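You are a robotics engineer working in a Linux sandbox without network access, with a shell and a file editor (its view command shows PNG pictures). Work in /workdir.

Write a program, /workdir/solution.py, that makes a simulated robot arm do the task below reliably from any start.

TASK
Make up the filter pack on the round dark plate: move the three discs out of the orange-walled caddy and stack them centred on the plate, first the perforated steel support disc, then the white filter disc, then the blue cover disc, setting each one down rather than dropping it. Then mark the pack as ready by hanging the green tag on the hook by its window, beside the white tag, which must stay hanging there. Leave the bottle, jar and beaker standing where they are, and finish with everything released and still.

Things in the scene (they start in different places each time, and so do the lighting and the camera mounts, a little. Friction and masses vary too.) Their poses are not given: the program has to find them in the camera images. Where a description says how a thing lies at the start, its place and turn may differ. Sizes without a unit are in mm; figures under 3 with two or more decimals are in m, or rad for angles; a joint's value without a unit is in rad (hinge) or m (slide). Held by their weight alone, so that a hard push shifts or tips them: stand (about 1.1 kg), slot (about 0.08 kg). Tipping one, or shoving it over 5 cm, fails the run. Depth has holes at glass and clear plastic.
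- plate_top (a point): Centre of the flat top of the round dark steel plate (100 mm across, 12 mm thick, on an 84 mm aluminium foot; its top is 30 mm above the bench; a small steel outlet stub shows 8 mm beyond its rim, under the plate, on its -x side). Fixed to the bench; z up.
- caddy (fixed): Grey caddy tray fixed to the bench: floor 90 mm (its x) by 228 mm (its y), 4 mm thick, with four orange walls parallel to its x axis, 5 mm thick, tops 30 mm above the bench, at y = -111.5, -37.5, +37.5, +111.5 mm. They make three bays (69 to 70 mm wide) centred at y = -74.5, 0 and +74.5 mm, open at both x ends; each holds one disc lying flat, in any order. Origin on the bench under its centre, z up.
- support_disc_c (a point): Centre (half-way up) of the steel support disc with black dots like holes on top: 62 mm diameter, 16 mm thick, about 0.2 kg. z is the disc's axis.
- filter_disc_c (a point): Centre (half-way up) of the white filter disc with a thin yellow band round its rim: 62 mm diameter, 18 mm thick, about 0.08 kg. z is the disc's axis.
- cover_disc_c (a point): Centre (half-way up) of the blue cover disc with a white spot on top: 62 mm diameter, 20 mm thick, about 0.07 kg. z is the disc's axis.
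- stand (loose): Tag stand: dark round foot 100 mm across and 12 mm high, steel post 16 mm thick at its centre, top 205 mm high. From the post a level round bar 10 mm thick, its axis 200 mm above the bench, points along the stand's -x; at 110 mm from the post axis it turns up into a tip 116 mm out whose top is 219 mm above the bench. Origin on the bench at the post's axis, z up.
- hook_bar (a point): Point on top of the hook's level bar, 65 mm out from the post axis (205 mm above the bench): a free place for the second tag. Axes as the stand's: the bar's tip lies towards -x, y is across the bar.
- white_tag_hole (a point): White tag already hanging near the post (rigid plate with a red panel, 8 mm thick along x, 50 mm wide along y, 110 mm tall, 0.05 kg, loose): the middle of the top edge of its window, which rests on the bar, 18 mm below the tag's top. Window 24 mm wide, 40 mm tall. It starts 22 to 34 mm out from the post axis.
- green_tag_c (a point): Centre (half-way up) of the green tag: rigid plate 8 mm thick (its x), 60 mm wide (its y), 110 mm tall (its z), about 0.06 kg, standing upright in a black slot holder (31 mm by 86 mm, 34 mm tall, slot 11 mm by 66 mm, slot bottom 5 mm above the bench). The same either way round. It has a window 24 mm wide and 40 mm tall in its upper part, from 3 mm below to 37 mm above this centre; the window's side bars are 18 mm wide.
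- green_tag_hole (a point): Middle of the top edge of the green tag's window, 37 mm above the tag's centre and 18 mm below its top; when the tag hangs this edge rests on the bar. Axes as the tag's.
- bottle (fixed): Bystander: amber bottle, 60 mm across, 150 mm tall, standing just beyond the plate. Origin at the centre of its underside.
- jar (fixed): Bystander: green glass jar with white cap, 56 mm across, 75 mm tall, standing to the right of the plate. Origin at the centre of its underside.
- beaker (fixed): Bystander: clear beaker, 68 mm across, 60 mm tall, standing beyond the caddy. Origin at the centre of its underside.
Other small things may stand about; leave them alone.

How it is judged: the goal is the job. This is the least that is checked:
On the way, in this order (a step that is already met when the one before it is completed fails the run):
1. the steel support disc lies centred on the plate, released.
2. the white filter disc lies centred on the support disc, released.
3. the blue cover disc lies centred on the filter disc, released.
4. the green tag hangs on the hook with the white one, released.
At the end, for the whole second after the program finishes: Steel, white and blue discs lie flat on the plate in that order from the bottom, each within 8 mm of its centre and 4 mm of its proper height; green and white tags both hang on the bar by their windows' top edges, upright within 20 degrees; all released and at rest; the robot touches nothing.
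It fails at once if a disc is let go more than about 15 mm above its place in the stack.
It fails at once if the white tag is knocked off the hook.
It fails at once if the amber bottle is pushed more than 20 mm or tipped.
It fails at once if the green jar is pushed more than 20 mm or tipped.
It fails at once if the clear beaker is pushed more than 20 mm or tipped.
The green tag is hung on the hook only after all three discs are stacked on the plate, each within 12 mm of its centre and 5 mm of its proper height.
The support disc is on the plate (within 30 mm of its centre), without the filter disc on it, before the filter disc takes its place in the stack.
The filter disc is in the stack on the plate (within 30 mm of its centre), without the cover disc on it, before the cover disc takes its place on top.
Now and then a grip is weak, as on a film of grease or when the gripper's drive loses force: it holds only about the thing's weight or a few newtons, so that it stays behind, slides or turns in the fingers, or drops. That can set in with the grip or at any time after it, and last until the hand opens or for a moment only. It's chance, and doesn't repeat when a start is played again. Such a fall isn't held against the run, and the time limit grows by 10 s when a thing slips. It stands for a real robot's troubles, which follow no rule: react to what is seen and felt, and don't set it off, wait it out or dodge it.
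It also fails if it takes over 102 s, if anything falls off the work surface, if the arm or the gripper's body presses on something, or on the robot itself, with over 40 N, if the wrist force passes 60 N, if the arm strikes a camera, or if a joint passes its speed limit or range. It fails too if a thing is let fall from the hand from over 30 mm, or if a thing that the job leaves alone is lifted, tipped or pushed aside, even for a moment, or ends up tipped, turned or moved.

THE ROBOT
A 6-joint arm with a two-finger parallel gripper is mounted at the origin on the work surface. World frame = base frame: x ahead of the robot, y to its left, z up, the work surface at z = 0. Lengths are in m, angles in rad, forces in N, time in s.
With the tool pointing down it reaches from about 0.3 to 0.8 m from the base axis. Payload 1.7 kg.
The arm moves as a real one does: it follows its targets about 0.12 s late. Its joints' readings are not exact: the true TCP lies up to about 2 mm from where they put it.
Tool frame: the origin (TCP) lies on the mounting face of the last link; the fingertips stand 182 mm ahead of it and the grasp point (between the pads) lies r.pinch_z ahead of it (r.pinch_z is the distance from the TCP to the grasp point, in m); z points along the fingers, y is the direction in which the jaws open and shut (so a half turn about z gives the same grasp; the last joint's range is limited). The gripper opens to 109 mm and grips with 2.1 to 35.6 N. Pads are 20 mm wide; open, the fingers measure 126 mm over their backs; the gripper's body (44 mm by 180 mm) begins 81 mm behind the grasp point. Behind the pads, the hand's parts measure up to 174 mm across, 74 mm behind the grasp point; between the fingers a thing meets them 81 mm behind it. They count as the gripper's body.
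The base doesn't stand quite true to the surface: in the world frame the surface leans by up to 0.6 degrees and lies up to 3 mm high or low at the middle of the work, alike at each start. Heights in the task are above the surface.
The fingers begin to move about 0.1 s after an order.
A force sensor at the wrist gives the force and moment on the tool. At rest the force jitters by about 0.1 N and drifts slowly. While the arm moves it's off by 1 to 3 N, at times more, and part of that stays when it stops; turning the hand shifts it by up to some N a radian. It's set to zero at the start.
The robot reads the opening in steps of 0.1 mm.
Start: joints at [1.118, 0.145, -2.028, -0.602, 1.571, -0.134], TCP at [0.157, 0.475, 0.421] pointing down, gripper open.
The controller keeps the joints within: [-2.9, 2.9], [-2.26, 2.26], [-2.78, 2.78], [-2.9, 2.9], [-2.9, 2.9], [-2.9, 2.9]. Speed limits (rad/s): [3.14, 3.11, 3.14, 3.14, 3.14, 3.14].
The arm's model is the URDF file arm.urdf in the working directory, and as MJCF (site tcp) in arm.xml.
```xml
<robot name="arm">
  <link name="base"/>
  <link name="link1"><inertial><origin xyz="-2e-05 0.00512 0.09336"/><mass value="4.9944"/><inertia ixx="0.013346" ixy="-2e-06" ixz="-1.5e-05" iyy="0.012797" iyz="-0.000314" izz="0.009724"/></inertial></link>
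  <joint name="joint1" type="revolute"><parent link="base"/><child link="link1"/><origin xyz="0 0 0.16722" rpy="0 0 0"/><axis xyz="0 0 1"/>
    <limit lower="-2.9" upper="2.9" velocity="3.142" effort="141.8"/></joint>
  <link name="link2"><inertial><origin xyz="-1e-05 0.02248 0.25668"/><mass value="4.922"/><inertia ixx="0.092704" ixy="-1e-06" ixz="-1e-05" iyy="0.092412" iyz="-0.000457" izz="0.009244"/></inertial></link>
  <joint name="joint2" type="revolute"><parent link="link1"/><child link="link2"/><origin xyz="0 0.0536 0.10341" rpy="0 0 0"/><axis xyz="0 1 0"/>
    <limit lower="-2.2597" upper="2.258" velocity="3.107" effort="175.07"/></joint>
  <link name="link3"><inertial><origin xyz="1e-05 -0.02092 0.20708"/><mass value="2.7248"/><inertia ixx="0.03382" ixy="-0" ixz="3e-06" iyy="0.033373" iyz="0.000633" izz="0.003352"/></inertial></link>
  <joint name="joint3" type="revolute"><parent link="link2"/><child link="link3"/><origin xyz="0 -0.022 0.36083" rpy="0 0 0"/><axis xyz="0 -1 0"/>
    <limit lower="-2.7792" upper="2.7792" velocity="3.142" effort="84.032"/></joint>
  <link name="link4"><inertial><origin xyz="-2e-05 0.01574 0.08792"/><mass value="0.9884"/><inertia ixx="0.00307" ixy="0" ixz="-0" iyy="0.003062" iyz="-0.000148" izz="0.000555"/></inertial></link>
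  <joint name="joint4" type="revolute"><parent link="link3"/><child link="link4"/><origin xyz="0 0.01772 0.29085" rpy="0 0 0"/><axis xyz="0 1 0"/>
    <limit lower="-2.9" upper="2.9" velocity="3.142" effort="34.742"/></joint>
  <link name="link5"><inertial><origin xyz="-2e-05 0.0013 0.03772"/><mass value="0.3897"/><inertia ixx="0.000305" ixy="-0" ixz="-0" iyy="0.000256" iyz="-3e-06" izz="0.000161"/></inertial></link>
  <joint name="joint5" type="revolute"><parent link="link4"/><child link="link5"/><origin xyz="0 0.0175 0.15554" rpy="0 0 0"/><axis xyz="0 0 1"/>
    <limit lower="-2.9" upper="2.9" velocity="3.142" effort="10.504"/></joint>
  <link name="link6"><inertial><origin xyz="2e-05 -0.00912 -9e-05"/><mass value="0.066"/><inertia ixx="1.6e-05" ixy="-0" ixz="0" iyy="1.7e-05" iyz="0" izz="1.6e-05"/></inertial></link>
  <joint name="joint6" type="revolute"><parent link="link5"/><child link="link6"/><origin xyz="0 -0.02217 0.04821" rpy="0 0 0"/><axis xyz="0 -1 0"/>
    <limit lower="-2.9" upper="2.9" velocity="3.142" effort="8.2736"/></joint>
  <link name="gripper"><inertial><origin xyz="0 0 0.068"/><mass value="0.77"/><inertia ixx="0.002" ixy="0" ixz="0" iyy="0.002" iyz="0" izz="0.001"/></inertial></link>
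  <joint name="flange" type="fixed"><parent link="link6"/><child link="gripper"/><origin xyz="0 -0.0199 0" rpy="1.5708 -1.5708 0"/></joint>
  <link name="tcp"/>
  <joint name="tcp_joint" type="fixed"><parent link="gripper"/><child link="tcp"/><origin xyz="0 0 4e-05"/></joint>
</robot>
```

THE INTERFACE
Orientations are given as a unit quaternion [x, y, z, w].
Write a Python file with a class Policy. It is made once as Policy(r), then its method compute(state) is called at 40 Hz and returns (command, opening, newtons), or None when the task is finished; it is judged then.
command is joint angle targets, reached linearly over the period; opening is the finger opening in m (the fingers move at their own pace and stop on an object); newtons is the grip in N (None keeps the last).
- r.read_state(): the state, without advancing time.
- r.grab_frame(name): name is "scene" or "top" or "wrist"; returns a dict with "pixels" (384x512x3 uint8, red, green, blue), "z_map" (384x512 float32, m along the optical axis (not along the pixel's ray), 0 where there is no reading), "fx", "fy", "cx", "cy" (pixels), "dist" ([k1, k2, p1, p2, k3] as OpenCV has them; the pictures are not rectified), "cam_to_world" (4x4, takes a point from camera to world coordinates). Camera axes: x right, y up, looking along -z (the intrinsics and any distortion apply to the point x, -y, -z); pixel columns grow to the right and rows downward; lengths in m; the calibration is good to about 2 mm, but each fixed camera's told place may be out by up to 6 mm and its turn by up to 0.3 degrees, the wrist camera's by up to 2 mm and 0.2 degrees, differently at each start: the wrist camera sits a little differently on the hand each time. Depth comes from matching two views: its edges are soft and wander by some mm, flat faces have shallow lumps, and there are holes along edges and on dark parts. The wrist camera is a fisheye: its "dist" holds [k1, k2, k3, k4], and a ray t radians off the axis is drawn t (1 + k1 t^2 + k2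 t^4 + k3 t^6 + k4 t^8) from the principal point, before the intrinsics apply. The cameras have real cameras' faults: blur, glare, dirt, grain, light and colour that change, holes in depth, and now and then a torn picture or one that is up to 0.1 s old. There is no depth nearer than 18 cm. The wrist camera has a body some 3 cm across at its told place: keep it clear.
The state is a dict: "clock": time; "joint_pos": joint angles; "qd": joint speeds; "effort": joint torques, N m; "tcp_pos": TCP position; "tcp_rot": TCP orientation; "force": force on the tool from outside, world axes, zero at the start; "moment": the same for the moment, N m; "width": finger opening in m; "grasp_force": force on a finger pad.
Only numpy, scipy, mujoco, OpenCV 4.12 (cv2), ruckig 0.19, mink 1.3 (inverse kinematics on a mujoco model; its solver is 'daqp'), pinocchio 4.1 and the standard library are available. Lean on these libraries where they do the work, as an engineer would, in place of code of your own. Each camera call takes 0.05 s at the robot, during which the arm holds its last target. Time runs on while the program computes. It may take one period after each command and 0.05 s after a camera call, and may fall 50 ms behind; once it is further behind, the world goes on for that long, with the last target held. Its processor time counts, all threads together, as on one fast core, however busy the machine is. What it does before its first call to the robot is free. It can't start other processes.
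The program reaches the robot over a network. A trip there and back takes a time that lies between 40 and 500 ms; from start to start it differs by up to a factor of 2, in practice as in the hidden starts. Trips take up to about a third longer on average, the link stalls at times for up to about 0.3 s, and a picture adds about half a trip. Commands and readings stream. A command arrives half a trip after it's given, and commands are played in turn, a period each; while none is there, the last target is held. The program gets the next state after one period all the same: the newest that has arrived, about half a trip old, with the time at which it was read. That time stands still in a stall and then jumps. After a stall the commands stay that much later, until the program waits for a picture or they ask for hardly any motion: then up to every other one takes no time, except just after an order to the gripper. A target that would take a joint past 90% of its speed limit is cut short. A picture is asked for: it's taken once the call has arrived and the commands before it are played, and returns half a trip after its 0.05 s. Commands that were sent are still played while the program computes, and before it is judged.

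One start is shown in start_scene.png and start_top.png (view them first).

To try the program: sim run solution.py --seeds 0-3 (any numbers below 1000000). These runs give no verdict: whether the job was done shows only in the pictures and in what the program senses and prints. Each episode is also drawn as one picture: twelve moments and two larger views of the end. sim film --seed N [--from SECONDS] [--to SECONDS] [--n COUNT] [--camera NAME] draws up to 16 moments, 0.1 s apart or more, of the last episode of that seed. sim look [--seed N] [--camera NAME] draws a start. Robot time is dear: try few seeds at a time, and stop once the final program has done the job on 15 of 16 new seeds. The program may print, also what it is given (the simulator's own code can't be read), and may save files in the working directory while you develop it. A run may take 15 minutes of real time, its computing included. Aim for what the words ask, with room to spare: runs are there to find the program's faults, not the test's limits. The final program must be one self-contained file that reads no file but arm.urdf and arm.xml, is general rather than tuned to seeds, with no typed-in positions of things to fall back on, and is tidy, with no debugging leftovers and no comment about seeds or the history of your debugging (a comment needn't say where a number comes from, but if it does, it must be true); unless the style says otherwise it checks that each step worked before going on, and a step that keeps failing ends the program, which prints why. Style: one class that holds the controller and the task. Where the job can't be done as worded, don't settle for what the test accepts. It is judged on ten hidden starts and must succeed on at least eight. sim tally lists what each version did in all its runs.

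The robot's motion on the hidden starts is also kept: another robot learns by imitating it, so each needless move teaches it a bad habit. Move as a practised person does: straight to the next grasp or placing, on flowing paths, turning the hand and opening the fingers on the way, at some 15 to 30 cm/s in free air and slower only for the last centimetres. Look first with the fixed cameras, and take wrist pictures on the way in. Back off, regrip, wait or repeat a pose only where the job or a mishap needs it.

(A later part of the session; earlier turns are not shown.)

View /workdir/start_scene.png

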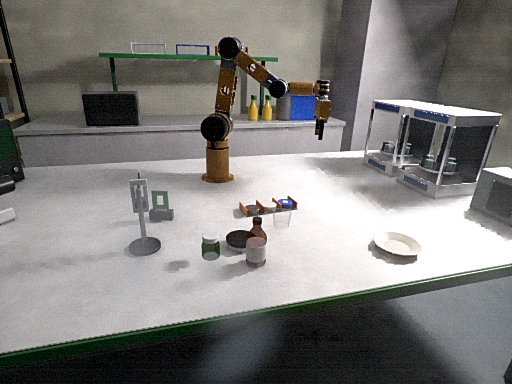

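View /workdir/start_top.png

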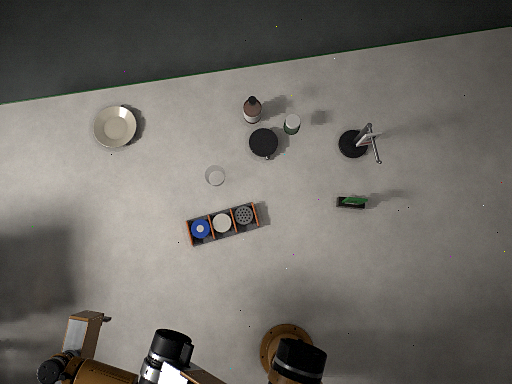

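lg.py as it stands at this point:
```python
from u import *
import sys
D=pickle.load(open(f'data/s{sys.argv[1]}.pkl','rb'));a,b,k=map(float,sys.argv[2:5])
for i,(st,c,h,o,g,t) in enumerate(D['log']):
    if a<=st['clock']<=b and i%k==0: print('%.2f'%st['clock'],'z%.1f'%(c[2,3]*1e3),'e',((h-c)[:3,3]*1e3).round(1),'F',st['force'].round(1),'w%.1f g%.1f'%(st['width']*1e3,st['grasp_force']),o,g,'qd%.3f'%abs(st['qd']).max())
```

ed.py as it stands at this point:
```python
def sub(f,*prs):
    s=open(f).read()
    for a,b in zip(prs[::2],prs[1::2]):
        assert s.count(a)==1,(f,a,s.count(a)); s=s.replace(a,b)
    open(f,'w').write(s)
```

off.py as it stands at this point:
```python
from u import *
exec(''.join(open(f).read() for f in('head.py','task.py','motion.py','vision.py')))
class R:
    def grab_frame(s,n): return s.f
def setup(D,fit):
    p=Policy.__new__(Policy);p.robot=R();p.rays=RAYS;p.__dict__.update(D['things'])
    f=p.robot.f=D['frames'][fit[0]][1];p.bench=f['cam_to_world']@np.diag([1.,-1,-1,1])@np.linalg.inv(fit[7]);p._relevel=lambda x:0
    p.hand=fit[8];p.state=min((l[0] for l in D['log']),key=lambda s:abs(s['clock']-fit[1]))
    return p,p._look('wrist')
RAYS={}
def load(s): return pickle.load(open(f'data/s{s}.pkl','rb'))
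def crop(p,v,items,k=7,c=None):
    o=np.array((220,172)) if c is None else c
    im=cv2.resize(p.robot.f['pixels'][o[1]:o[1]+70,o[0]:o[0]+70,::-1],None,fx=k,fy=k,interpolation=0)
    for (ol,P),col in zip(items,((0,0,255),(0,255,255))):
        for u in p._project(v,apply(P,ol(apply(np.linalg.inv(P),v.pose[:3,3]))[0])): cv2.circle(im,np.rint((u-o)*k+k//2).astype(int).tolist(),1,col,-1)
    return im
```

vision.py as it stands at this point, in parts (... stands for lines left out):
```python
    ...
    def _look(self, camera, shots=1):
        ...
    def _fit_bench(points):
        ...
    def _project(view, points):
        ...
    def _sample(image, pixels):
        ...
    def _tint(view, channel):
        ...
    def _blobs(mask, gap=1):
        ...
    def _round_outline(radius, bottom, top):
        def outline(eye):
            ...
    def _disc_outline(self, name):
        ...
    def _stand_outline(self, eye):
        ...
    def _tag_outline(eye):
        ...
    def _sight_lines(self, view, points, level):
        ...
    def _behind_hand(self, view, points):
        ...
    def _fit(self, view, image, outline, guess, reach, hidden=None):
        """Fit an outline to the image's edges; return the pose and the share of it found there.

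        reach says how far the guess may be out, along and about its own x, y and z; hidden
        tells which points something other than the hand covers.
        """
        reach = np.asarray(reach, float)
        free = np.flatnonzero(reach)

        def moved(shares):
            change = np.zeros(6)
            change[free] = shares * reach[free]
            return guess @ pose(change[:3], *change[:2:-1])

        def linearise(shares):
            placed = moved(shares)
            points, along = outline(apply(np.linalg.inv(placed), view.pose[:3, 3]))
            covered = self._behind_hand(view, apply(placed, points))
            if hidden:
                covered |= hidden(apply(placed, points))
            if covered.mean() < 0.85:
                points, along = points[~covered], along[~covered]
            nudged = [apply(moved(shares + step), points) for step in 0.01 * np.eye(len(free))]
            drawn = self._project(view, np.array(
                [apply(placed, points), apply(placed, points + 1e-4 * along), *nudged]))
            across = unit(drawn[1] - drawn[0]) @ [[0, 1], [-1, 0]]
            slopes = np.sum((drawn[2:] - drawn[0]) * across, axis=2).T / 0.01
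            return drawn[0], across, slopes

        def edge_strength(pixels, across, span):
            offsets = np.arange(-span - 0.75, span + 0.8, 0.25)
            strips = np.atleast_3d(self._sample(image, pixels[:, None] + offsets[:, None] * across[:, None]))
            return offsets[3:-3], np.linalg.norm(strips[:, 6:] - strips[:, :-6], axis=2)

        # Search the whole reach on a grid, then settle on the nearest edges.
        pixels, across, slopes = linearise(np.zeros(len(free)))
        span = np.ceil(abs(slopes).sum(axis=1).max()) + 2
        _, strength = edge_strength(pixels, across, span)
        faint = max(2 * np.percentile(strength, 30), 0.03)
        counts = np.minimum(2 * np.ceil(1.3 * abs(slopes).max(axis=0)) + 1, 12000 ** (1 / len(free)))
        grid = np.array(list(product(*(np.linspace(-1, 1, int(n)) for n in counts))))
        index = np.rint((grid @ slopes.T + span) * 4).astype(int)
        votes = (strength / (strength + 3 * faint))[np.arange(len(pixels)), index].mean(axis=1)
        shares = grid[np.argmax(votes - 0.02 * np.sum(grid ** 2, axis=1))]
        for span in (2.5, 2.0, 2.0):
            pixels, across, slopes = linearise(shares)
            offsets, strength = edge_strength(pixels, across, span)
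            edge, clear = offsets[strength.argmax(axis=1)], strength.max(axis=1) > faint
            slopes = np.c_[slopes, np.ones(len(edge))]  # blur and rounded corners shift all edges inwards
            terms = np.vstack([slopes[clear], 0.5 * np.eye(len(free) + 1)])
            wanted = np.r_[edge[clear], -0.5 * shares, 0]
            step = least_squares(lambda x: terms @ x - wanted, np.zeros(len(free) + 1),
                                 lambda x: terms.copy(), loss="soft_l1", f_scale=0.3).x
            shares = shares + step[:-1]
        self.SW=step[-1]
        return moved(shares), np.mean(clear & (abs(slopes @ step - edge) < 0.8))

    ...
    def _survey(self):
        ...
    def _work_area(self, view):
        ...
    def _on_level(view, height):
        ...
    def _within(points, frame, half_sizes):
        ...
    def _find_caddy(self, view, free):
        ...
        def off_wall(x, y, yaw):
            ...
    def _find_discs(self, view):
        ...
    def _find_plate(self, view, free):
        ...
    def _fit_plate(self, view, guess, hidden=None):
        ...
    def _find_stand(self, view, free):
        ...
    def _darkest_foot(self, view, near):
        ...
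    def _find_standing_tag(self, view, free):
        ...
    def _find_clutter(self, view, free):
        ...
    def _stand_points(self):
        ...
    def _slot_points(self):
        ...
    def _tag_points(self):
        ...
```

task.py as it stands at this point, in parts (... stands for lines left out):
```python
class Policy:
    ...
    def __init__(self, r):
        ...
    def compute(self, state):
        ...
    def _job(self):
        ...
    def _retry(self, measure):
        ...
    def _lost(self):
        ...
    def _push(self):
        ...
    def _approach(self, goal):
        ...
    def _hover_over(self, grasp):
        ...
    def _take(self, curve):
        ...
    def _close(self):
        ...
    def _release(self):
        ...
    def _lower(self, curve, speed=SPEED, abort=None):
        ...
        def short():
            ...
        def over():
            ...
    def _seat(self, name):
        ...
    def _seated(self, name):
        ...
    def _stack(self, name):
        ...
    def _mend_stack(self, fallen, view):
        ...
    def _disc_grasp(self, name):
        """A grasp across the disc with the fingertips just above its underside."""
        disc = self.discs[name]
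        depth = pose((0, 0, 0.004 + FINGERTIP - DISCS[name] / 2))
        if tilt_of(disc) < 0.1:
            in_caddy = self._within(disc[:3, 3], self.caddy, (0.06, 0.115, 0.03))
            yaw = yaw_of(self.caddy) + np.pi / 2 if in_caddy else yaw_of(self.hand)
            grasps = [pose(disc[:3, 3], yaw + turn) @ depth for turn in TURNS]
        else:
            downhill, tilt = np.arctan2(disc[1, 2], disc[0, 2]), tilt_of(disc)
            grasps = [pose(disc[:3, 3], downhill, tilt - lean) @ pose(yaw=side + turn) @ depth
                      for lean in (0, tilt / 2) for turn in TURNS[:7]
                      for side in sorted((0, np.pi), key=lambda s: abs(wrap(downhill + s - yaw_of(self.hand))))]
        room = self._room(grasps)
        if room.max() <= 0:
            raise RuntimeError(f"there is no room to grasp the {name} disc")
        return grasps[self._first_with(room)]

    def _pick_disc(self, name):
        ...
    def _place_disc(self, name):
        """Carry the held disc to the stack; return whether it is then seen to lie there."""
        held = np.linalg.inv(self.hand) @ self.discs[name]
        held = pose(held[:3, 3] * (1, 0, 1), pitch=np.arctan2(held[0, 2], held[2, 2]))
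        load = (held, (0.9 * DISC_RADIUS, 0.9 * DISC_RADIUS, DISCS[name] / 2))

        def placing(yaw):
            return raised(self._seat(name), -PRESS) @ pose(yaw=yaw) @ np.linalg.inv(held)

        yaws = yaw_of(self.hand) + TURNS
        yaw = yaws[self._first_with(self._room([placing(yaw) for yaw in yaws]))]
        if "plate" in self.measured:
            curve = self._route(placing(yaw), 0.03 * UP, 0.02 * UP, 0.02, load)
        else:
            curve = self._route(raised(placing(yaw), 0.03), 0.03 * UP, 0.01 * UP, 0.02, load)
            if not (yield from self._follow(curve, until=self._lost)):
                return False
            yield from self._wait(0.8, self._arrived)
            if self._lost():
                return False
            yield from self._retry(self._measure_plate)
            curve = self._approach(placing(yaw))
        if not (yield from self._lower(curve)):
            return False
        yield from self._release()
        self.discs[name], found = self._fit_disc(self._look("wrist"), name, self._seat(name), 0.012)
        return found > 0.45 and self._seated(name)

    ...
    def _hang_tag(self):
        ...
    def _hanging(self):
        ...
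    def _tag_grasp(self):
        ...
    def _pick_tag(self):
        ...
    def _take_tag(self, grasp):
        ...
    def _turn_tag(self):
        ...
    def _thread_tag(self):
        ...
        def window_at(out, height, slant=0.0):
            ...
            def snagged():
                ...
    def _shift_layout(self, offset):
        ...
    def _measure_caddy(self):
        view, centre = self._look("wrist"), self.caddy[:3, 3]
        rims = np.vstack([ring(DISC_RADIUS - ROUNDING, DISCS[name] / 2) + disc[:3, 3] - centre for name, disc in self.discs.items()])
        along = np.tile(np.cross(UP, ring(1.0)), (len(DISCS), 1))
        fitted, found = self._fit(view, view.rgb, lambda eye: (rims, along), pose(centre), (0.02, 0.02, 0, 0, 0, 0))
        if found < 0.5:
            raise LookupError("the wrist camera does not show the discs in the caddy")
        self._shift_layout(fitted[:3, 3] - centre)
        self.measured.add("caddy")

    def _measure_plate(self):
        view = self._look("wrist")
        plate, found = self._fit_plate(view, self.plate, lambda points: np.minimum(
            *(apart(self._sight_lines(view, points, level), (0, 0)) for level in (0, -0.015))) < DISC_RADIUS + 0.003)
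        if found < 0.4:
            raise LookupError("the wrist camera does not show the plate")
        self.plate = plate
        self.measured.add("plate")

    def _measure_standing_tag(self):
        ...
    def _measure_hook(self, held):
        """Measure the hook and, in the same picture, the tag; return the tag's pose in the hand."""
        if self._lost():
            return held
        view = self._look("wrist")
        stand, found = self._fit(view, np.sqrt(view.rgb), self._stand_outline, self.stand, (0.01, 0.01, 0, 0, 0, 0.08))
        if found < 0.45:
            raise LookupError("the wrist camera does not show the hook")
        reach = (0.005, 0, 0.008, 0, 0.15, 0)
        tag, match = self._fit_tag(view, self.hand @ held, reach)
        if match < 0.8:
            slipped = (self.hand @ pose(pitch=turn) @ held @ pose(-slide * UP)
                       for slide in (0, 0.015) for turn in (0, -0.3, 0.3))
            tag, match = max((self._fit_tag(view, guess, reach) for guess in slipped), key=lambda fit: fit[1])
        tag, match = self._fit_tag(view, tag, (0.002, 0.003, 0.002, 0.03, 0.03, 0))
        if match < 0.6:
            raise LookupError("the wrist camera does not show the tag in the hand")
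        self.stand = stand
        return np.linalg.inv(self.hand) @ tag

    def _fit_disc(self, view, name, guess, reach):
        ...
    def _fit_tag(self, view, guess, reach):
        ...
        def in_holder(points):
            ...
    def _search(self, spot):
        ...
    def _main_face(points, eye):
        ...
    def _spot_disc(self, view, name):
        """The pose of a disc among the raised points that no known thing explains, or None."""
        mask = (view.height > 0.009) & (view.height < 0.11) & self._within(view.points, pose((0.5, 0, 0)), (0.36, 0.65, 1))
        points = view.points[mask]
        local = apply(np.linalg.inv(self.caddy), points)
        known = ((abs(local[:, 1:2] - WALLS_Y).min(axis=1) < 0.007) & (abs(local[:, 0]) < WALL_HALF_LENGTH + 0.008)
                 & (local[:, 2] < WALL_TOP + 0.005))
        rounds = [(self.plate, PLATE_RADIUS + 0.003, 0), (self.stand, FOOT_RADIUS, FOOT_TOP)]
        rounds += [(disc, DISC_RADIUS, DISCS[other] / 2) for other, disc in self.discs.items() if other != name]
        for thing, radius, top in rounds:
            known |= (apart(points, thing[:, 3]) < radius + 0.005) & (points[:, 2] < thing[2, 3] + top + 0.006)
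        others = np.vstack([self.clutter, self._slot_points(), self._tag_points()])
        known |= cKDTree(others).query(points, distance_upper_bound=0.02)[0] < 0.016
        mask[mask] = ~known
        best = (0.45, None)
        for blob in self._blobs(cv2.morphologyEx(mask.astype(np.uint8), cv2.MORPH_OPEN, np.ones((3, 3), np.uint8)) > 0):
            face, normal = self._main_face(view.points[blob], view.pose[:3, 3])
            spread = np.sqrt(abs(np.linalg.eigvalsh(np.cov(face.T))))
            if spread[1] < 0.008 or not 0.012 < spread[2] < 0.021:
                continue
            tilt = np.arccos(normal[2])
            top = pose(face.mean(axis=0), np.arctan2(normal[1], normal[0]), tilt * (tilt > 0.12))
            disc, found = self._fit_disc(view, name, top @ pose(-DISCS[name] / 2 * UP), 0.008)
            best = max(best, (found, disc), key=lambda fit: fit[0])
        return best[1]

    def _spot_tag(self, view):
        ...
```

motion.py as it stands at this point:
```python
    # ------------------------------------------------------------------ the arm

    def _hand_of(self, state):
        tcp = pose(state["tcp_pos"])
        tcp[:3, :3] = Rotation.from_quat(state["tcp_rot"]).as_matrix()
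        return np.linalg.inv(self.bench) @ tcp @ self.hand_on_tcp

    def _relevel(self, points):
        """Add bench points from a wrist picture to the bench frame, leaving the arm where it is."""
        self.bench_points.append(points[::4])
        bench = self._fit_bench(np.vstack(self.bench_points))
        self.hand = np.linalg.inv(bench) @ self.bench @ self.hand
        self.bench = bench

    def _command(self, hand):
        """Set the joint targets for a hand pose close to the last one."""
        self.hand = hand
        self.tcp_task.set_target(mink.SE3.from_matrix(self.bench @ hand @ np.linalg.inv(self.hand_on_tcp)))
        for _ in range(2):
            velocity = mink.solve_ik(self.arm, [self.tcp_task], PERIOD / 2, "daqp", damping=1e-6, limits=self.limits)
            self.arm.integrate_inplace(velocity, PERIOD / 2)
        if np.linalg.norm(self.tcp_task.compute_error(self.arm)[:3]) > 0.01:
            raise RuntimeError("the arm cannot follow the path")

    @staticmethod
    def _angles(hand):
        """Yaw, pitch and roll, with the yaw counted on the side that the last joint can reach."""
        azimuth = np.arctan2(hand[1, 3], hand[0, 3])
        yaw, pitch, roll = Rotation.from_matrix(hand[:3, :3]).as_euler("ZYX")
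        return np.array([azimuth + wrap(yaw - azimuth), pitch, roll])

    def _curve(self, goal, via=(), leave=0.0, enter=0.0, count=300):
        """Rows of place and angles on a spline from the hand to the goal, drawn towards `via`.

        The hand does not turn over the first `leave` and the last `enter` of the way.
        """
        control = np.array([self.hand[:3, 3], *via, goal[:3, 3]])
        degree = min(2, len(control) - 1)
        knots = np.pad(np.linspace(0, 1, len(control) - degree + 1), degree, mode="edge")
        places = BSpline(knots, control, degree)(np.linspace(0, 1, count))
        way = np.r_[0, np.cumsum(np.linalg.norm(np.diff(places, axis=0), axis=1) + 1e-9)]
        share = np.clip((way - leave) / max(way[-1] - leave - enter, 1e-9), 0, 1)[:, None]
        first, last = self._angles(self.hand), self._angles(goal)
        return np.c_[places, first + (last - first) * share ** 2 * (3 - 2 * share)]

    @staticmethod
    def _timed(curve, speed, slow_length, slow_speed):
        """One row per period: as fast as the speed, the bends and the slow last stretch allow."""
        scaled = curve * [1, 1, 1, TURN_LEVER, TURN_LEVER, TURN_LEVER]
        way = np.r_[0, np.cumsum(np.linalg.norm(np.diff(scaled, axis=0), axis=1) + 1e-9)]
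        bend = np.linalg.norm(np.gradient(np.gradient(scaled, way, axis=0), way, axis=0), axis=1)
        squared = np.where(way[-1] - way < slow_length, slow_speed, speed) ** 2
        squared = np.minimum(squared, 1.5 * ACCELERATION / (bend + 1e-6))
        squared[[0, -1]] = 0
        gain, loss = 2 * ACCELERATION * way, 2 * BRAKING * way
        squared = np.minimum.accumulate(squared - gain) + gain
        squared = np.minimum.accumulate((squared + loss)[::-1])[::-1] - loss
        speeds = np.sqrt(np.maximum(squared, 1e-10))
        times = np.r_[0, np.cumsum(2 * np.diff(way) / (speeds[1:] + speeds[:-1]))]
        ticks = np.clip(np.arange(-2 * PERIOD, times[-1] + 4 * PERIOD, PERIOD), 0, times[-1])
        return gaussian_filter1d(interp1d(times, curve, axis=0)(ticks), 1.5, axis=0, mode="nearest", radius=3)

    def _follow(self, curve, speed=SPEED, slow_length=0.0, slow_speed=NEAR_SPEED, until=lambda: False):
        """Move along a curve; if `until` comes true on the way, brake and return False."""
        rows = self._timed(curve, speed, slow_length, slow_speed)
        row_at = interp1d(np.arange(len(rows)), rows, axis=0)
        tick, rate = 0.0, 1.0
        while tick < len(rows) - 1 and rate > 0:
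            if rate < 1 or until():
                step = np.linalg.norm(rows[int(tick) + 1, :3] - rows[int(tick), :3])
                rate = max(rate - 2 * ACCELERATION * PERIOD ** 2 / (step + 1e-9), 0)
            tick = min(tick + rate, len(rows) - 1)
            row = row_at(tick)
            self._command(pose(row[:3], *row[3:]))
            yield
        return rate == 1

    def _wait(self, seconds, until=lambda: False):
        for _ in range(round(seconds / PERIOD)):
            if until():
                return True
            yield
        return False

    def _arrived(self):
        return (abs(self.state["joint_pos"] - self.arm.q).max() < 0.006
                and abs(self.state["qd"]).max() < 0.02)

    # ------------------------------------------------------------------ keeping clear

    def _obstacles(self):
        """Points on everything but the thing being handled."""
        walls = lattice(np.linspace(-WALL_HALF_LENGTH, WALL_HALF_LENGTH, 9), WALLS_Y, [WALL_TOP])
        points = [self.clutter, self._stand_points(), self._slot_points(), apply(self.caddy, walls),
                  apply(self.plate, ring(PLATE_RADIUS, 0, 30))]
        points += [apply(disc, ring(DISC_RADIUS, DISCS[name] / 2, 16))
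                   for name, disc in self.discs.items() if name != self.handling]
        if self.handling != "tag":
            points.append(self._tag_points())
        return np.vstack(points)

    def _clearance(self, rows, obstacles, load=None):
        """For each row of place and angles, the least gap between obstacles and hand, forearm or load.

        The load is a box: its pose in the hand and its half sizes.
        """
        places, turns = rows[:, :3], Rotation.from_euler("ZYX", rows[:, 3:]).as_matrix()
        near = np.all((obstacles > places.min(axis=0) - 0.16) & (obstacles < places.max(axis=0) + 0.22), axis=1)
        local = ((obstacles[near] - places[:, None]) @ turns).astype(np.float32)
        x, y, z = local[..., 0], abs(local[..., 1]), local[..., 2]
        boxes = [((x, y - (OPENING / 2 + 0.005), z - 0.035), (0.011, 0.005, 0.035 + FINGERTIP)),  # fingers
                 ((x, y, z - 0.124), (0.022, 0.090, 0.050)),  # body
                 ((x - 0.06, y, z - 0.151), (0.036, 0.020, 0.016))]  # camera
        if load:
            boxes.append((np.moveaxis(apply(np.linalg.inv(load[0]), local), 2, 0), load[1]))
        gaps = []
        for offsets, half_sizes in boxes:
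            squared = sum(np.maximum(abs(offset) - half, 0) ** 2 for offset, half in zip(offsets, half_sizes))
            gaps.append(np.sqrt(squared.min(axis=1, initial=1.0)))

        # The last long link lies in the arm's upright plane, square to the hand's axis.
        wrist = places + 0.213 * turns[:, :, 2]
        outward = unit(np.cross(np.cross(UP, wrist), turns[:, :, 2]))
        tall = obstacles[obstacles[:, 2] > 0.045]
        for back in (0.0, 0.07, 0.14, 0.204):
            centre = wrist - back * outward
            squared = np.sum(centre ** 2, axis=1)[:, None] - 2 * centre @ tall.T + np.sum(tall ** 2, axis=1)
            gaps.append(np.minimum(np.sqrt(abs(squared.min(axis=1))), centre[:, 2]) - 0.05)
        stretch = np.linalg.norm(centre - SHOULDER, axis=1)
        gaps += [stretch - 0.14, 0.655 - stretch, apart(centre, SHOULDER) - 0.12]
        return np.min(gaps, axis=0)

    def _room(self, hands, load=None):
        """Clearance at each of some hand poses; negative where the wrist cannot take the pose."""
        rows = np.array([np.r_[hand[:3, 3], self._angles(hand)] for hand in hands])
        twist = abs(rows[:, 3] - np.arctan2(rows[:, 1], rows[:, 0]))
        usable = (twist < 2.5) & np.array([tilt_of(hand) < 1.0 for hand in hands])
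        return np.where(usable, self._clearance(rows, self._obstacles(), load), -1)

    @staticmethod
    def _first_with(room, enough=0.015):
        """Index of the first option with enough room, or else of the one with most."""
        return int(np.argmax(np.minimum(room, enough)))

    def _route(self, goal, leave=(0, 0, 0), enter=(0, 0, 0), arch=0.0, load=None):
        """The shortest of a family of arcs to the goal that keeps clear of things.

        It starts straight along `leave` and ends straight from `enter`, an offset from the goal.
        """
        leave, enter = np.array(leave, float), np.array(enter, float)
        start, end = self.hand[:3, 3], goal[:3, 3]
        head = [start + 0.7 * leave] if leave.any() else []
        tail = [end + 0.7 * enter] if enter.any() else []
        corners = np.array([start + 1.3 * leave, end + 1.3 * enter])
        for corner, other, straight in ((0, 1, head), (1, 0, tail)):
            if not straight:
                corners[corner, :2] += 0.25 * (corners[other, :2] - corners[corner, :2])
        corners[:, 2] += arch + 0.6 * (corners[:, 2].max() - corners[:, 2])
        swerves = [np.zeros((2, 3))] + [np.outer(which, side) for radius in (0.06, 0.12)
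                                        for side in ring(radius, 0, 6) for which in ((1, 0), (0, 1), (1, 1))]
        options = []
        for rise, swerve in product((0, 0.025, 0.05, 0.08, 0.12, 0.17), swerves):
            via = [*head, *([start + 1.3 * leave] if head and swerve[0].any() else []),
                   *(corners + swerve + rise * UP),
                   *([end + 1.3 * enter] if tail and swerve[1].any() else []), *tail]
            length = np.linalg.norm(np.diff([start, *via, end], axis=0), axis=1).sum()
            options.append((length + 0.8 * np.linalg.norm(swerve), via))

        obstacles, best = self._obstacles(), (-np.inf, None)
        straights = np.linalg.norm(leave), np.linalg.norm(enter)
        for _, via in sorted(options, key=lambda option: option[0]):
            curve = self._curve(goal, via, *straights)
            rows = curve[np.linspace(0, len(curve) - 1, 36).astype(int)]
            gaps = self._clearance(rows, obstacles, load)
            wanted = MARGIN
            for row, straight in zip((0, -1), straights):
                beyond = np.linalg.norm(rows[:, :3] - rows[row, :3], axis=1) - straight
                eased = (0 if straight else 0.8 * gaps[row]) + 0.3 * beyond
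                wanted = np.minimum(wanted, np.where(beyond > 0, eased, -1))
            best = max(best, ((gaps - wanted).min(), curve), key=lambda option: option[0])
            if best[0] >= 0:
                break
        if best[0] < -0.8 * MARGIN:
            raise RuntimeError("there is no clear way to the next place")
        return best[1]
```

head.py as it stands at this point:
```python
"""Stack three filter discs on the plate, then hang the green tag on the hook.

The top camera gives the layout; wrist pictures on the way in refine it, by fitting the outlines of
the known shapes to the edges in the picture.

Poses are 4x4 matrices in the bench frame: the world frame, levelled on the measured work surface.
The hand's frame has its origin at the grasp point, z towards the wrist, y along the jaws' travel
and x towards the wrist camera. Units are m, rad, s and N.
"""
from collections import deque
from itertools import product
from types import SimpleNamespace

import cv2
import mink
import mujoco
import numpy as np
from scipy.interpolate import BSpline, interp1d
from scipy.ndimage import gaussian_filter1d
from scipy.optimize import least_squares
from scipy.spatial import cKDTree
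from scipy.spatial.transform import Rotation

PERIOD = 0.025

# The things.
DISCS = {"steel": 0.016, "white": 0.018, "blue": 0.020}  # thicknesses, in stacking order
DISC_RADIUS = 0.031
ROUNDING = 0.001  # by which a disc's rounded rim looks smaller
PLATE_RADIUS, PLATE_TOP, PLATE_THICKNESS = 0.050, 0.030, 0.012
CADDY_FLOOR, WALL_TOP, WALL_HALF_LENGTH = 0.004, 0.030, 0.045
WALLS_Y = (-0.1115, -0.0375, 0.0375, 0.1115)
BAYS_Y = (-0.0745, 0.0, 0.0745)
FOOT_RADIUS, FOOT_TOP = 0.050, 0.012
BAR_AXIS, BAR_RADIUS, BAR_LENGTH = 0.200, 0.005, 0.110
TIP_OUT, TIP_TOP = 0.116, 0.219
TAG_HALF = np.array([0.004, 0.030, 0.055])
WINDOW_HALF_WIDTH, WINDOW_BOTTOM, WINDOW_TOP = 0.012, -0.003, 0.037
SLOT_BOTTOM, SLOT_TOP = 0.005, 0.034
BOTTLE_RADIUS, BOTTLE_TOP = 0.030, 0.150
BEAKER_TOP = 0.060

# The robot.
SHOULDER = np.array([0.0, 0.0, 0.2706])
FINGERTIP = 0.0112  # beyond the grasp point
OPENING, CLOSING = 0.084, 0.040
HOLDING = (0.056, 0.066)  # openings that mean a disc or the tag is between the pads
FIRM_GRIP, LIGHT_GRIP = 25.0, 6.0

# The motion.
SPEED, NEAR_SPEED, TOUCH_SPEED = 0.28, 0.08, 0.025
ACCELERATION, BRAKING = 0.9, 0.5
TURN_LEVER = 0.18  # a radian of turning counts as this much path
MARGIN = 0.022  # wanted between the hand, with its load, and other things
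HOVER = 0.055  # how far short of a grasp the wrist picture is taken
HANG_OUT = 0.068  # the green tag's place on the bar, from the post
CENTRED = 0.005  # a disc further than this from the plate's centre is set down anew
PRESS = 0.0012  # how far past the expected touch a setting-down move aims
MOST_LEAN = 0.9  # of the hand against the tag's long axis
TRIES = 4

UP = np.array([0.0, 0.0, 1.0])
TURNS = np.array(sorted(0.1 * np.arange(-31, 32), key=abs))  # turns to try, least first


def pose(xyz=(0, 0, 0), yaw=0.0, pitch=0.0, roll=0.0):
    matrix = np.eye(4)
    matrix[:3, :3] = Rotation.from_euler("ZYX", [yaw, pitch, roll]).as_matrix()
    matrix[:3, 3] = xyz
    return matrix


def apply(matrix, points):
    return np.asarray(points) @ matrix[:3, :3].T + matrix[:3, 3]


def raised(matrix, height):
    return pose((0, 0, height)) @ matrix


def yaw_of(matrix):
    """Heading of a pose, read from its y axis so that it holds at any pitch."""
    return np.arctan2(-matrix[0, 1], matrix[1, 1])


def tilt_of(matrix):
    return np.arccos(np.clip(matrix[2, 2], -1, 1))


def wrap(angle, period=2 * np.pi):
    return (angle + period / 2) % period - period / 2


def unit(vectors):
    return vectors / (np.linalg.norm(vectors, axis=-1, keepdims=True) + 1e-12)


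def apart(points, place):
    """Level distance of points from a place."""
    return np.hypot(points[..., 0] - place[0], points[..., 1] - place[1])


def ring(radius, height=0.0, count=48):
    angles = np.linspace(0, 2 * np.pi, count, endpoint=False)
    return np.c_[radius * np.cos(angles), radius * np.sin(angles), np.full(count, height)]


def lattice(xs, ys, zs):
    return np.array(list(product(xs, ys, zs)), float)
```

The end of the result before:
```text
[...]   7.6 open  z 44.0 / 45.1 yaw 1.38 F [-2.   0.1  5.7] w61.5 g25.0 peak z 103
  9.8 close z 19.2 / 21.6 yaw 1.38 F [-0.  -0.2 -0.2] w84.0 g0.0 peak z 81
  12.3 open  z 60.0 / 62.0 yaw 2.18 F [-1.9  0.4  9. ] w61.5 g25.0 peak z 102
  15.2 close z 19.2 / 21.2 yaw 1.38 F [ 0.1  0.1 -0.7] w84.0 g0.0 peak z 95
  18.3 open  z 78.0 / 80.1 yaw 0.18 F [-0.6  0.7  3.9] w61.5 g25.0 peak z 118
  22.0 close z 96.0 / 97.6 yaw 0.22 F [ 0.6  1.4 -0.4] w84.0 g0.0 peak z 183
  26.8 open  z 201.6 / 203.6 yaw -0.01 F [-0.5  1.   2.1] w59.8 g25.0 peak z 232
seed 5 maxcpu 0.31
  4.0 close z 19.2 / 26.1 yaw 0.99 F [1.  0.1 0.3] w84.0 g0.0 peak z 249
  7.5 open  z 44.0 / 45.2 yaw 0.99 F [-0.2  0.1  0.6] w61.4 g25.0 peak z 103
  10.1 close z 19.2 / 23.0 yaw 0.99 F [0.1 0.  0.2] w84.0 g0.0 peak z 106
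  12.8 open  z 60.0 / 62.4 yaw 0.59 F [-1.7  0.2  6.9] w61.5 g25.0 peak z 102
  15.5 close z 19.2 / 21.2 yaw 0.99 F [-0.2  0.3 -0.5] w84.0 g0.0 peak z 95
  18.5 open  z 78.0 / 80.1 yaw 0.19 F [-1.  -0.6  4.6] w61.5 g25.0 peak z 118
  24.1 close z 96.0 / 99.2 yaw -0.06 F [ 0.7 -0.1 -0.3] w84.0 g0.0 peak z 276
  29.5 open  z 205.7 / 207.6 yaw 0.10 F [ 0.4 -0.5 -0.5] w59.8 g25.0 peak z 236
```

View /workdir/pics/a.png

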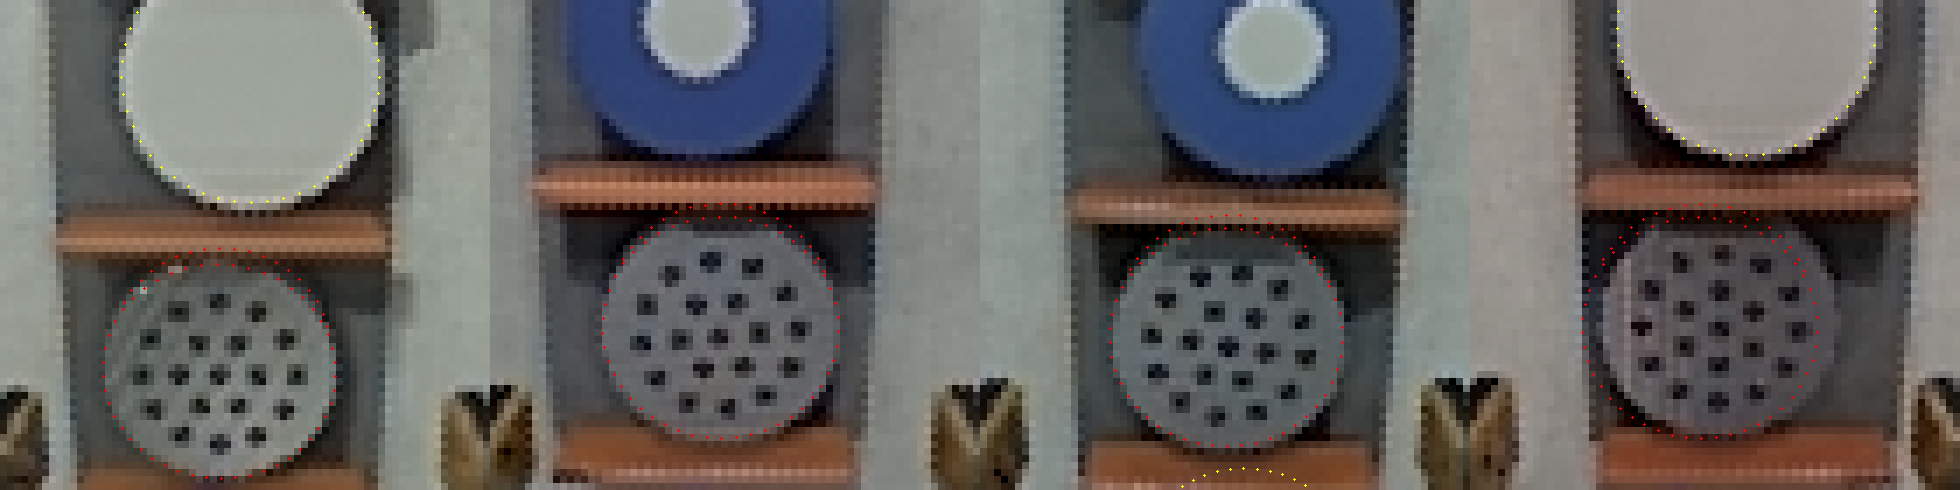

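```bash
cd /workdir; python lg.py 5 3.7 4.8 2 | cut -c1-100; python lg.py 5 10.1 10.8 2| cut -c1-100; python - <<'E'
from ed import sub
sub('vision.py',"        self.SW=step[-1]\n","")
sub('task.py','''        self._shift_layout(fitted[:3, 3] - centre)
''','''        self._shift_layout(fitted[:3, 3] - centre)
        for name, guess in self.discs.items():
            if apart(guess[:, 3], view.pose[:, 3]) < 0.11:
                disc, found = self._fit(view, view.rgb, self._disc_outline(name), guess, (0.009, 0.003, 0, 0, 0, 0))
                self.discs[name] = disc if found > 0.6 else guess
''','''    def _measure_plate(self):
        view''','''    def _measure_plate(self, name, held):
        """Measure the plate and, in the same picture, the held disc; return the disc's pose in the hand."""
        view''','''        self.plate = plate
        self.measured.add("plate")
''','''        disc, found = self._fit_disc(view, name, self.hand @ held, 0.007)
        x, y, _ = (apply(np.linalg.inv(self.hand), disc[:3, 3]) - held[:3, 3]) * (found > 0.5)
        self.plate = pose(-y * self.hand[:3, 1]) @ plate  # the jaws centre the disc, so y is the camera's error
        self.measured.add("plate")
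        return pose((x, 0, 0)) @ held
''',"            yield from self._retry(self._measure_plate)\n","            held = yield from self._retry(lambda: self._measure_plate(name, held))\n",
'''        yaw = yaws[self._first_with(self._room([placing(yaw) for yaw in yaws]))]
''','''        yaw = yaws[self._first_with(self._room([placing(yaw) for yaw in yaws], over_plate=True))]
''','''        room = self._room(grasps)
        if room.max() <= 0:''','''        room = self._room(grasps, over_plate=tilt_of(disc) < 0.1 and disc[2, 3] > self._seat(name)[2, 3] - 0.005)
        if room.max() <= 0:''',
'''        reach = (0.005, 0, 0.008, 0, 0.15, 0)
        tag, match = self._fit_tag(view, self.hand @ held, reach)
        if match < 0.8:
            slipped = (self.hand @ pose(pitch=turn) @ held @ pose(-slide * UP)
                       for slide in (0, 0.015) for turn in (0, -0.3, 0.3))
            tag, match = max((self._fit_tag(view, guess, reach) for guess in slipped), key=lambda fit: fit[1])
        tag, match = self._fit_tag(view, tag, (0.002, 0.003, 0.002, 0.03, 0.03, 0))
''','''        tag, match = self._fit_tag(view, self.hand @ held, (0, 0.004, 0.01, 0, 0.1, 0))
        if match < 0.82:
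            slipped = (self.hand @ pose(pitch=turn) @ held @ pose(-slide * UP)
                       for slide in (0, 0.015) for turn in (0, -0.3, 0.3))
            rough, _ = max((self._fit_tag(view, guess, (0.005, 0.003, 0.008, 0, 0.15, 0)) for guess in slipped),
                           key=lambda fit: fit[1])
            tag, match = max((tag, match), self._fit_tag(view, rough, (0.002, 0.002, 0.002, 0.03, 0.03, 0.05)),
                             key=lambda fit: fit[1])
''',"return found > 0.45 and self._seated(name)","return found > 0.35 and self._seated(name)","best = (0.45, None)","best = (0.35, None)")
sub('motion.py','''    def _room(self, hands, load=None):
        """Clearance at each of some hand poses; negative where the wrist cannot take the pose."""
''','''    def _room(self, hands, load=None, over_plate=False):
        """Clearance at each of some hand poses; negative where the wrist cannot take the pose.

        over_plate leaves out the plate and the stack, for poses that are meant to be just above them.
        """
        obstacles = self._obstacles()
        if over_plate:
            obstacles = obstacles[apart(obstacles, self.plate[:, 3]) > PLATE_RADIUS + 0.002]
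''',"self._clearance(rows, self._obstacles(), load), -1)","self._clearance(rows, obstacles, load), -1)")
sub('head.py',"PRESS = 0.0012","PRESS = 0.001","CENTRED = 0.005 ","CENTRED = 0.0055 ")
sub('v.py' if 0 else 'show.py',"ims=[]\n","ims=[]\n")
E
cat > sv.py <<'E'
from off import *
class R2:
    def __init__(s,f): s.f=f;s.i=0
    def grab_frame(s,n): s.i+=1; return s.f.get(n+'2',s.f[n]) if s.i%2 else s.f[n]
def survey(f):
    p=Policy.__new__(Policy);p.robot=R2(f);p.rays=RAYS;p.hand=pose((.157,.475,.25));p._survey();return p
if __name__=='__main__':
  import time
  for i,f in enumerate(loadp()):
    try:
        p=survey(f);p.handling='tag';g,room=p._tag_grasp();held=np.linalg.inv(g)@p.tag
        W=lambda o,s:p.stand@pose((-o,0,.208),pitch=s)@pose(-.017*UP)@np.linalg.inv(held)
        st=((0.148, 0), (0.138, 0), (0.137, -0.2), (0.135, -0.35));r=p._room([W(*s) for s in st],(held,TAG_HALF))
        print(i,'tilt %.1f room %.3f'%(tilt_of(g),room),r.round(3),end=' ')
        for n in DISCS:p.discs[n]=p._seat(n)
        for h,a in((pose(p.plate[:3,3]+.05*UP,1.2),(g@pose(HOVER*UP),.02*UP,.01*g[:3,2])),(g,(W(*st[p._first_with(r,.012)]),.034*UP,(0,0,0),0,(held,TAG_HALF)))):
            p.hand=h;t=time.process_time();c=p._route(*a)
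            print('| %.2fs len %.2f/%.2f top %.2f gap %.3f'%(time.process_time()-t,np.linalg.norm(np.diff(c[:,:3],axis=0),axis=1).sum(),np.linalg.norm(c[0,:3]-c[-1,:3]),c[:,2].max(),p._clearance(c[60::3],p._obstacles(),a[4] if len(a)>3 else None).min()),end=' ')
        print()
    except (LookupError,RuntimeError) as e: print(i,'FAIL',e)
E
OPENBLAS_NUM_THREADS=1 python sv.py
```

```text
3.79 z22.5 e [-2.7 -1.5 18.9] F [ 0.9 -0.7 -0.6] w84.0 g0.0 0.084 25.0 qd0.407
3.84 z20.4 e [-3.6 -1.6 14.1] F [-0.  -0.6 -1.6] w84.0 g0.0 0.084 25.0 qd0.280
3.89 z19.4 e [-4.  -1.6 10.9] F [ 0.   0.3 -1.4] w84.0 g0.0 0.084 25.0 qd0.174
3.94 z19.2 e [-2.9 -1.2  9.5] F [-0.  -0.1  0.2] w84.0 g0.0 0.084 25.0 qd0.214
3.99 z19.2 e [-1.4 -0.7  7.9] F [0.3 0.2 0.6] w84.0 g0.0 0.084 25.0 qd0.196
4.04 z19.2 e [-0.5 -0.4  5.6] F [ 0.9 -0.5  1. ] w84.0 g0.0 0.04 25.0 qd0.171
4.09 z19.2 e [-0.5 -0.4  2.8] F [ 0.3 -0.2 -0.3] w84.0 g0.0 0.04 25.0 qd0.140
4.14 z19.2 e [-0.7 -0.5  0.7] F [-0.2 -0.2 -0.8] w84.0 g0.0 0.04 25.0 qd0.087
4.19 z19.2 e [-0.8 -0.5 -0.5] F [-0.  -0.  -0.1] w84.0 g0.0 0.04 25.0 qd0.033
4.24 z19.2 e [-0.6 -0.4 -0.6] F [ 0.4 -0.  -0.1] w84.0 g0.0 0.04 25.0 qd0.015
4.29 z19.2 e [-0.3 -0.3 -0.3] F [ 0.1 -0.1  0. ] w80.6 g0.0 0.04 25.0 qd0.009
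4.34 z19.2 e [-0.1 -0.2 -0.2] F [0.3 0.1 0.4] w74.3 g0.0 0.04 25.0 qd0.002
4.39 z19.2 e [-0.  -0.3 -0.2] F [0.1 0.  0.2] w67.0 g0.0 0.04 25.0 qd0.003
4.44 z19.3 e [-0.  -0.1 -0.2] F [-0.6 -0.1  0.2] w61.4 g25.0 0.04 25.0 qd0.010
4.49 z20.0 e [-0.  -0.1 -0.9] F [ 0.1 -0.3  0.1] w61.4 g25.0 0.04 25.0 qd0.003
4.54 z22.3 e [-0.  -0.1 -3.2] F [ 0.6 -0.3 -0.1] w61.4 g25.0 0.04 25.0 qd0.002
4.59 z26.8 e [-0.  -0.1 -7.7] F [ 0.7 -0.6 -0.1] w61.4 g25.0 0.04 25.0 qd0.001
4.64 z33.5 e [ -0.1  -0.1 -14.4] F [ 0.3 -0.6 -0.3] w61.4 g25.0 0.04 25.0 qd0.002
4.69 z42.3 e [ -0.   -0.1 -23.2] F [ 0.5 -0.2  0.3] w61.4 g25.0 0.04 25.0 qd0.001
4.74 z51.8 e [ -0.1  -0.1 -32.6] F [-0.1  0.3 -3.3] w61.4 g25.0 0.04 25.0 qd0.024
4.79 z60.7 e [  0.2   0.1 -39.9] F [ 0.1 -0.2 -3.4] w61.4 g25.0 0.04 25.0 qd0.161
10.12 z19.2 e [-0.3 -0.5  0.9] F [ 0.3  0.  -0.3] w84.0 g0.0 0.04 25.0 qd0.057
10.18 z19.2 e [-0.2 -0.4  0.3] F [ 0.2 -0.2 -0. ] w84.0 g0.0 0.04 25.0 qd0.032
10.22 z19.2 e [ 0.1 -0.4  0.4] F [ 0.2 -0.1 -0.3] w84.0 g0.0 0.04 25.0 qd0.018
10.28 z19.2 e [ 0.3 -0.2  0.6] F [ 0.1 -0.  -0.5] w82.2 g0.0 0.04 25.0 qd0.008
10.32 z19.2 e [ 0.4 -0.2  0.7] F [ 0.5  0.1 -0. ] w76.5 g0.0 0.04 25.0 qd0.004
10.38 z19.2 e [ 0.4 -0.2  0.8] F [ 0.2 -0.3 -0.1] w69.5 g0.0 0.04 25.0 qd0.003
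10.43 z19.2 e [ 0.4 -0.1  0.8] F [ 0.1  1.1 -0.5] w61.9 g0.6 0.04 25.0 qd0.123
10.47 z19.5 e [ 0.4 -0.1  0.4] F [ 0.3 -0.2 -0.3] w61.5 g25.0 0.04 25.0 qd0.006
10.53 z20.9 e [ 0.3  0.  -1. ] F [ 0.1 -0.3  0. ] w61.5 g25.0 0.04 25.0 qd0.003
10.57 z24.3 e [ 0.3  0.1 -4.3] F [ 0.2 -0.1 -0.4] w61.5 g25.0 0.04 25.0 qd0.002
10.62 z29.9 e [ 0.3  0.1 -9.9] F [ 0.5  0.2 -0.5] w61.5 g25.0 0.04 25.0 qd0.001
10.68 z37.7 e [  0.3   0.1 -17.7] F [ 0.2 -0.3 -0.3] w61.5 g25.0 0.04 25.0 qd0.001
10.72 z46.8 e [  0.3   0.1 -26.9] F [ 0.4  0.1 -0.9] w61.5 g25.0 0.04 25.0 qd0.007
10.78 z55.8 e [  0.4   0.1 -34.7] F [ 0.6 -0.1 -1.3] w61.5 g25.0 0.04 25.0 qd0.123
0 tilt 0.0 room 0.051 [0.025 0.015 0.016 0.015] | 0.27s len 0.64/0.42 top 0.27 gap 0.037 | 0.03s len 0.29/0.23 top 0.23 gap 0.012 
1 tilt 0.0 room 0.044 [0.025 0.015 0.016 0.015] | 0.01s len 0.47/0.42 top 0.16 gap 0.017 | 0.01s len 0.18/0.15 top 0.23 gap 0.012 
2 tilt 0.0 room 0.051 [0.025 0.015 0.016 0.015] | 0.03s len 0.35/0.28 top 0.16 gap 0.012 | 0.01s len 0.29/0.24 top 0.23 gap 0.012 
3 tilt 0.0 room 0.051 [0.025 0.015 0.016 0.015] | 0.01s len 0.47/0.42 top 0.16 gap 0.017 | 0.01s len 0.31/0.26 top 0.23 gap 0.012 
4 tilt 0.0 room 0.026 [0.025 0.015 0.016 0.015] | 0.04s len 0.39/0.30 top 0.18 gap 0.017 | 0.01s len 0.17/0.15 top 0.23 gap 0.012 
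5 tilt 0.0 room 0.051 [0.025 0.015 0.016 0.015] | 0.28s len 0.64/0.45 top 0.27 gap 0.012 | 0.01s len 0.23/0.19 top 0.23 gap 0.012 
6 tilt 0.0 room 0.048 [0.025 0.015 0.016 0.015] | 0.01s len 0.30/0.25 top 0.16 gap 0.017 | 0.02s len 0.25/0.18 top 0.24 gap 0.014 
7 tilt 0.8 room 0.048 [ 0.025  0.015  0.016 -1.   ] | 0.01s len 0.30/0.26 top 0.14 gap 0.014 | 0.01s len 0.16/0.13 top 0.23 gap 0.012 
8 tilt 0.0 room 0.051 [0.025 0.015 0.016 0.015] | 0.01s len 0.22/0.18 top 0.16 gap 0.017 | 0.01s len 0.27/0.23 top 0.23 gap 0.012 
9 tilt 0.0 room 0.016 [0.025 0.015 0.016 0.015] | 0.06s len 0.39/0.30 top 0.18 gap 0.012 | 0.01s len 0.18/0.15 top 0.23 gap 0.012 
10 tilt 0.0 room 0.027 [0.025 0.015 0.016 0.015] | 0.02s len 0.55/0.50 top 0.16 gap 0.017 | 0.02s len 0.40/0.35 top 0.23 gap 0.012 
11 tilt 0.0 room 0.051 [0.025 0.015 0.016 0.015] | 0.27s len 0.62/0.40 top 0.27 gap 0.032 | 0.01s len 0.27/0.20 top 0.24 gap 0.014 
12 tilt 0.0 room 0.051 [0.025 0.015 0.016 0.015] | 0.03s len 0.56/0.48 top 0.18 gap 0.022 | 0.01s len 0.29/0.24 top 0.23 gap 0.012 
13 tilt 0.0 room 0.046 [0.    0.    0.01  0.015] | 0.01s len 0.21/0.17 top 0.16 gap 0.017 | 0.24s len 0.38/0.24 top 0.29 gap 0.016 
14 tilt 0.0 room 0.039 [0.025 0.015 0.016 0.015] | 0.01s len 0.35/0.30 top 0.16 gap 0.017 | 0.01s len 0.20/0.17 top 0.23 gap 0.012 
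15 tilt 0.0 room 0.045 [0.025 0.015 0.016 0.015] | 0.01s len 0.43/0.38 top 0.16 gap 0.017 | 0.01s len 0.21/0.18 top 0.23 gap 0.012 
16 tilt 0.0 room 0.051 [0.025 0.015 0.016 0.015] | 0.14s len 0.59/0.46 top 0.18 gap 0.002 | 0.01s len 0.34/0.29 top 0.23 gap 0.012 
17 tilt 0.0 room 0.043 [0.025 0.015 0.016 0.015] | 0.19s len 0.48/0.37 top 0.16 gap 0.025 | 0.04s len 0.26/0.20 top 0.23 gap 0.012 
18 tilt 0.0 room 0.013 [0.025 0.015 0.016 0.015] | 0.03s len 0.31/0.24 top 0.18 gap 0.012 | 0.01s len 0.15/0.14 top 0.23 gap 0.012 
19 tilt 0.0 room 0.051 [0.025 0.015 0.016 0.015] | 0.01s len 0.47/0.42 top 0.16 gap 0.017 | 0.01s len 0.26/0.22 top 0.23 gap 0.012 
20 tilt 0.0 room 0.013 [0.025 0.015 0.016 0.015] | 0.01s len 0.31/0.26 top 0.16 gap 0.017 | 0.01s len 0.17/0.15 top 0.23 gap 0.012 
21 tilt 0.0 room 0.051 [0.025 0.015 0.016 0.015] | 0.01s len 0.37/0.32 top 0.16 gap 0.017 | 0.01s len 0.22/0.18 top 0.23 gap 0.012 
22 tilt 0.0 room 0.027 [0.025 0.015 0.016 0.011] | 0.01s len 0.25/0.20 top 0.16 gap 0.015 | 0.01s len 0.18/0.15 top 0.23 gap 0.012 
23 tilt 0.0 room 0.046 [0.025 0.015 0.016 0.015] | 0.01s len 0.39/0.34 top 0.16 gap 0.017 | 0.01s len 0.22/0.18 top 0.23 gap 0.012 
24 tilt 0.8 room 0.028 [ 0.025  0.015  0.016 -1.   ] | 0.03s len 0.39/0.33 top 0.14 gap 0.012 | 0.05s len 0.20/0.14 top 0.23 gap 0.012 
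25 tilt 0.0 room 0.022 [0.025 0.015 0.016 0.015] | 0.01s len 0.22/0.17 top 0.16 gap 0.017 | 0.01s len 0.18/0.16 top 0.23 gap 0.012 
26 tilt 0.0 room 0.051 [0.025 0.015 0.016 0.015] | 0.05s len 0.53/0.45 top 0.18 gap 0.022 | 0.01s len 0.21/0.17 top 0.23 gap 0.012 
27 tilt 0.0 room 0.051 [0.025 0.015 0.016 0.015] | 0.01s len 0.48/0.43 top 0.16 gap 0.017 | 0.01s len 0.25/0.21 top 0.23 gap 0.012
```

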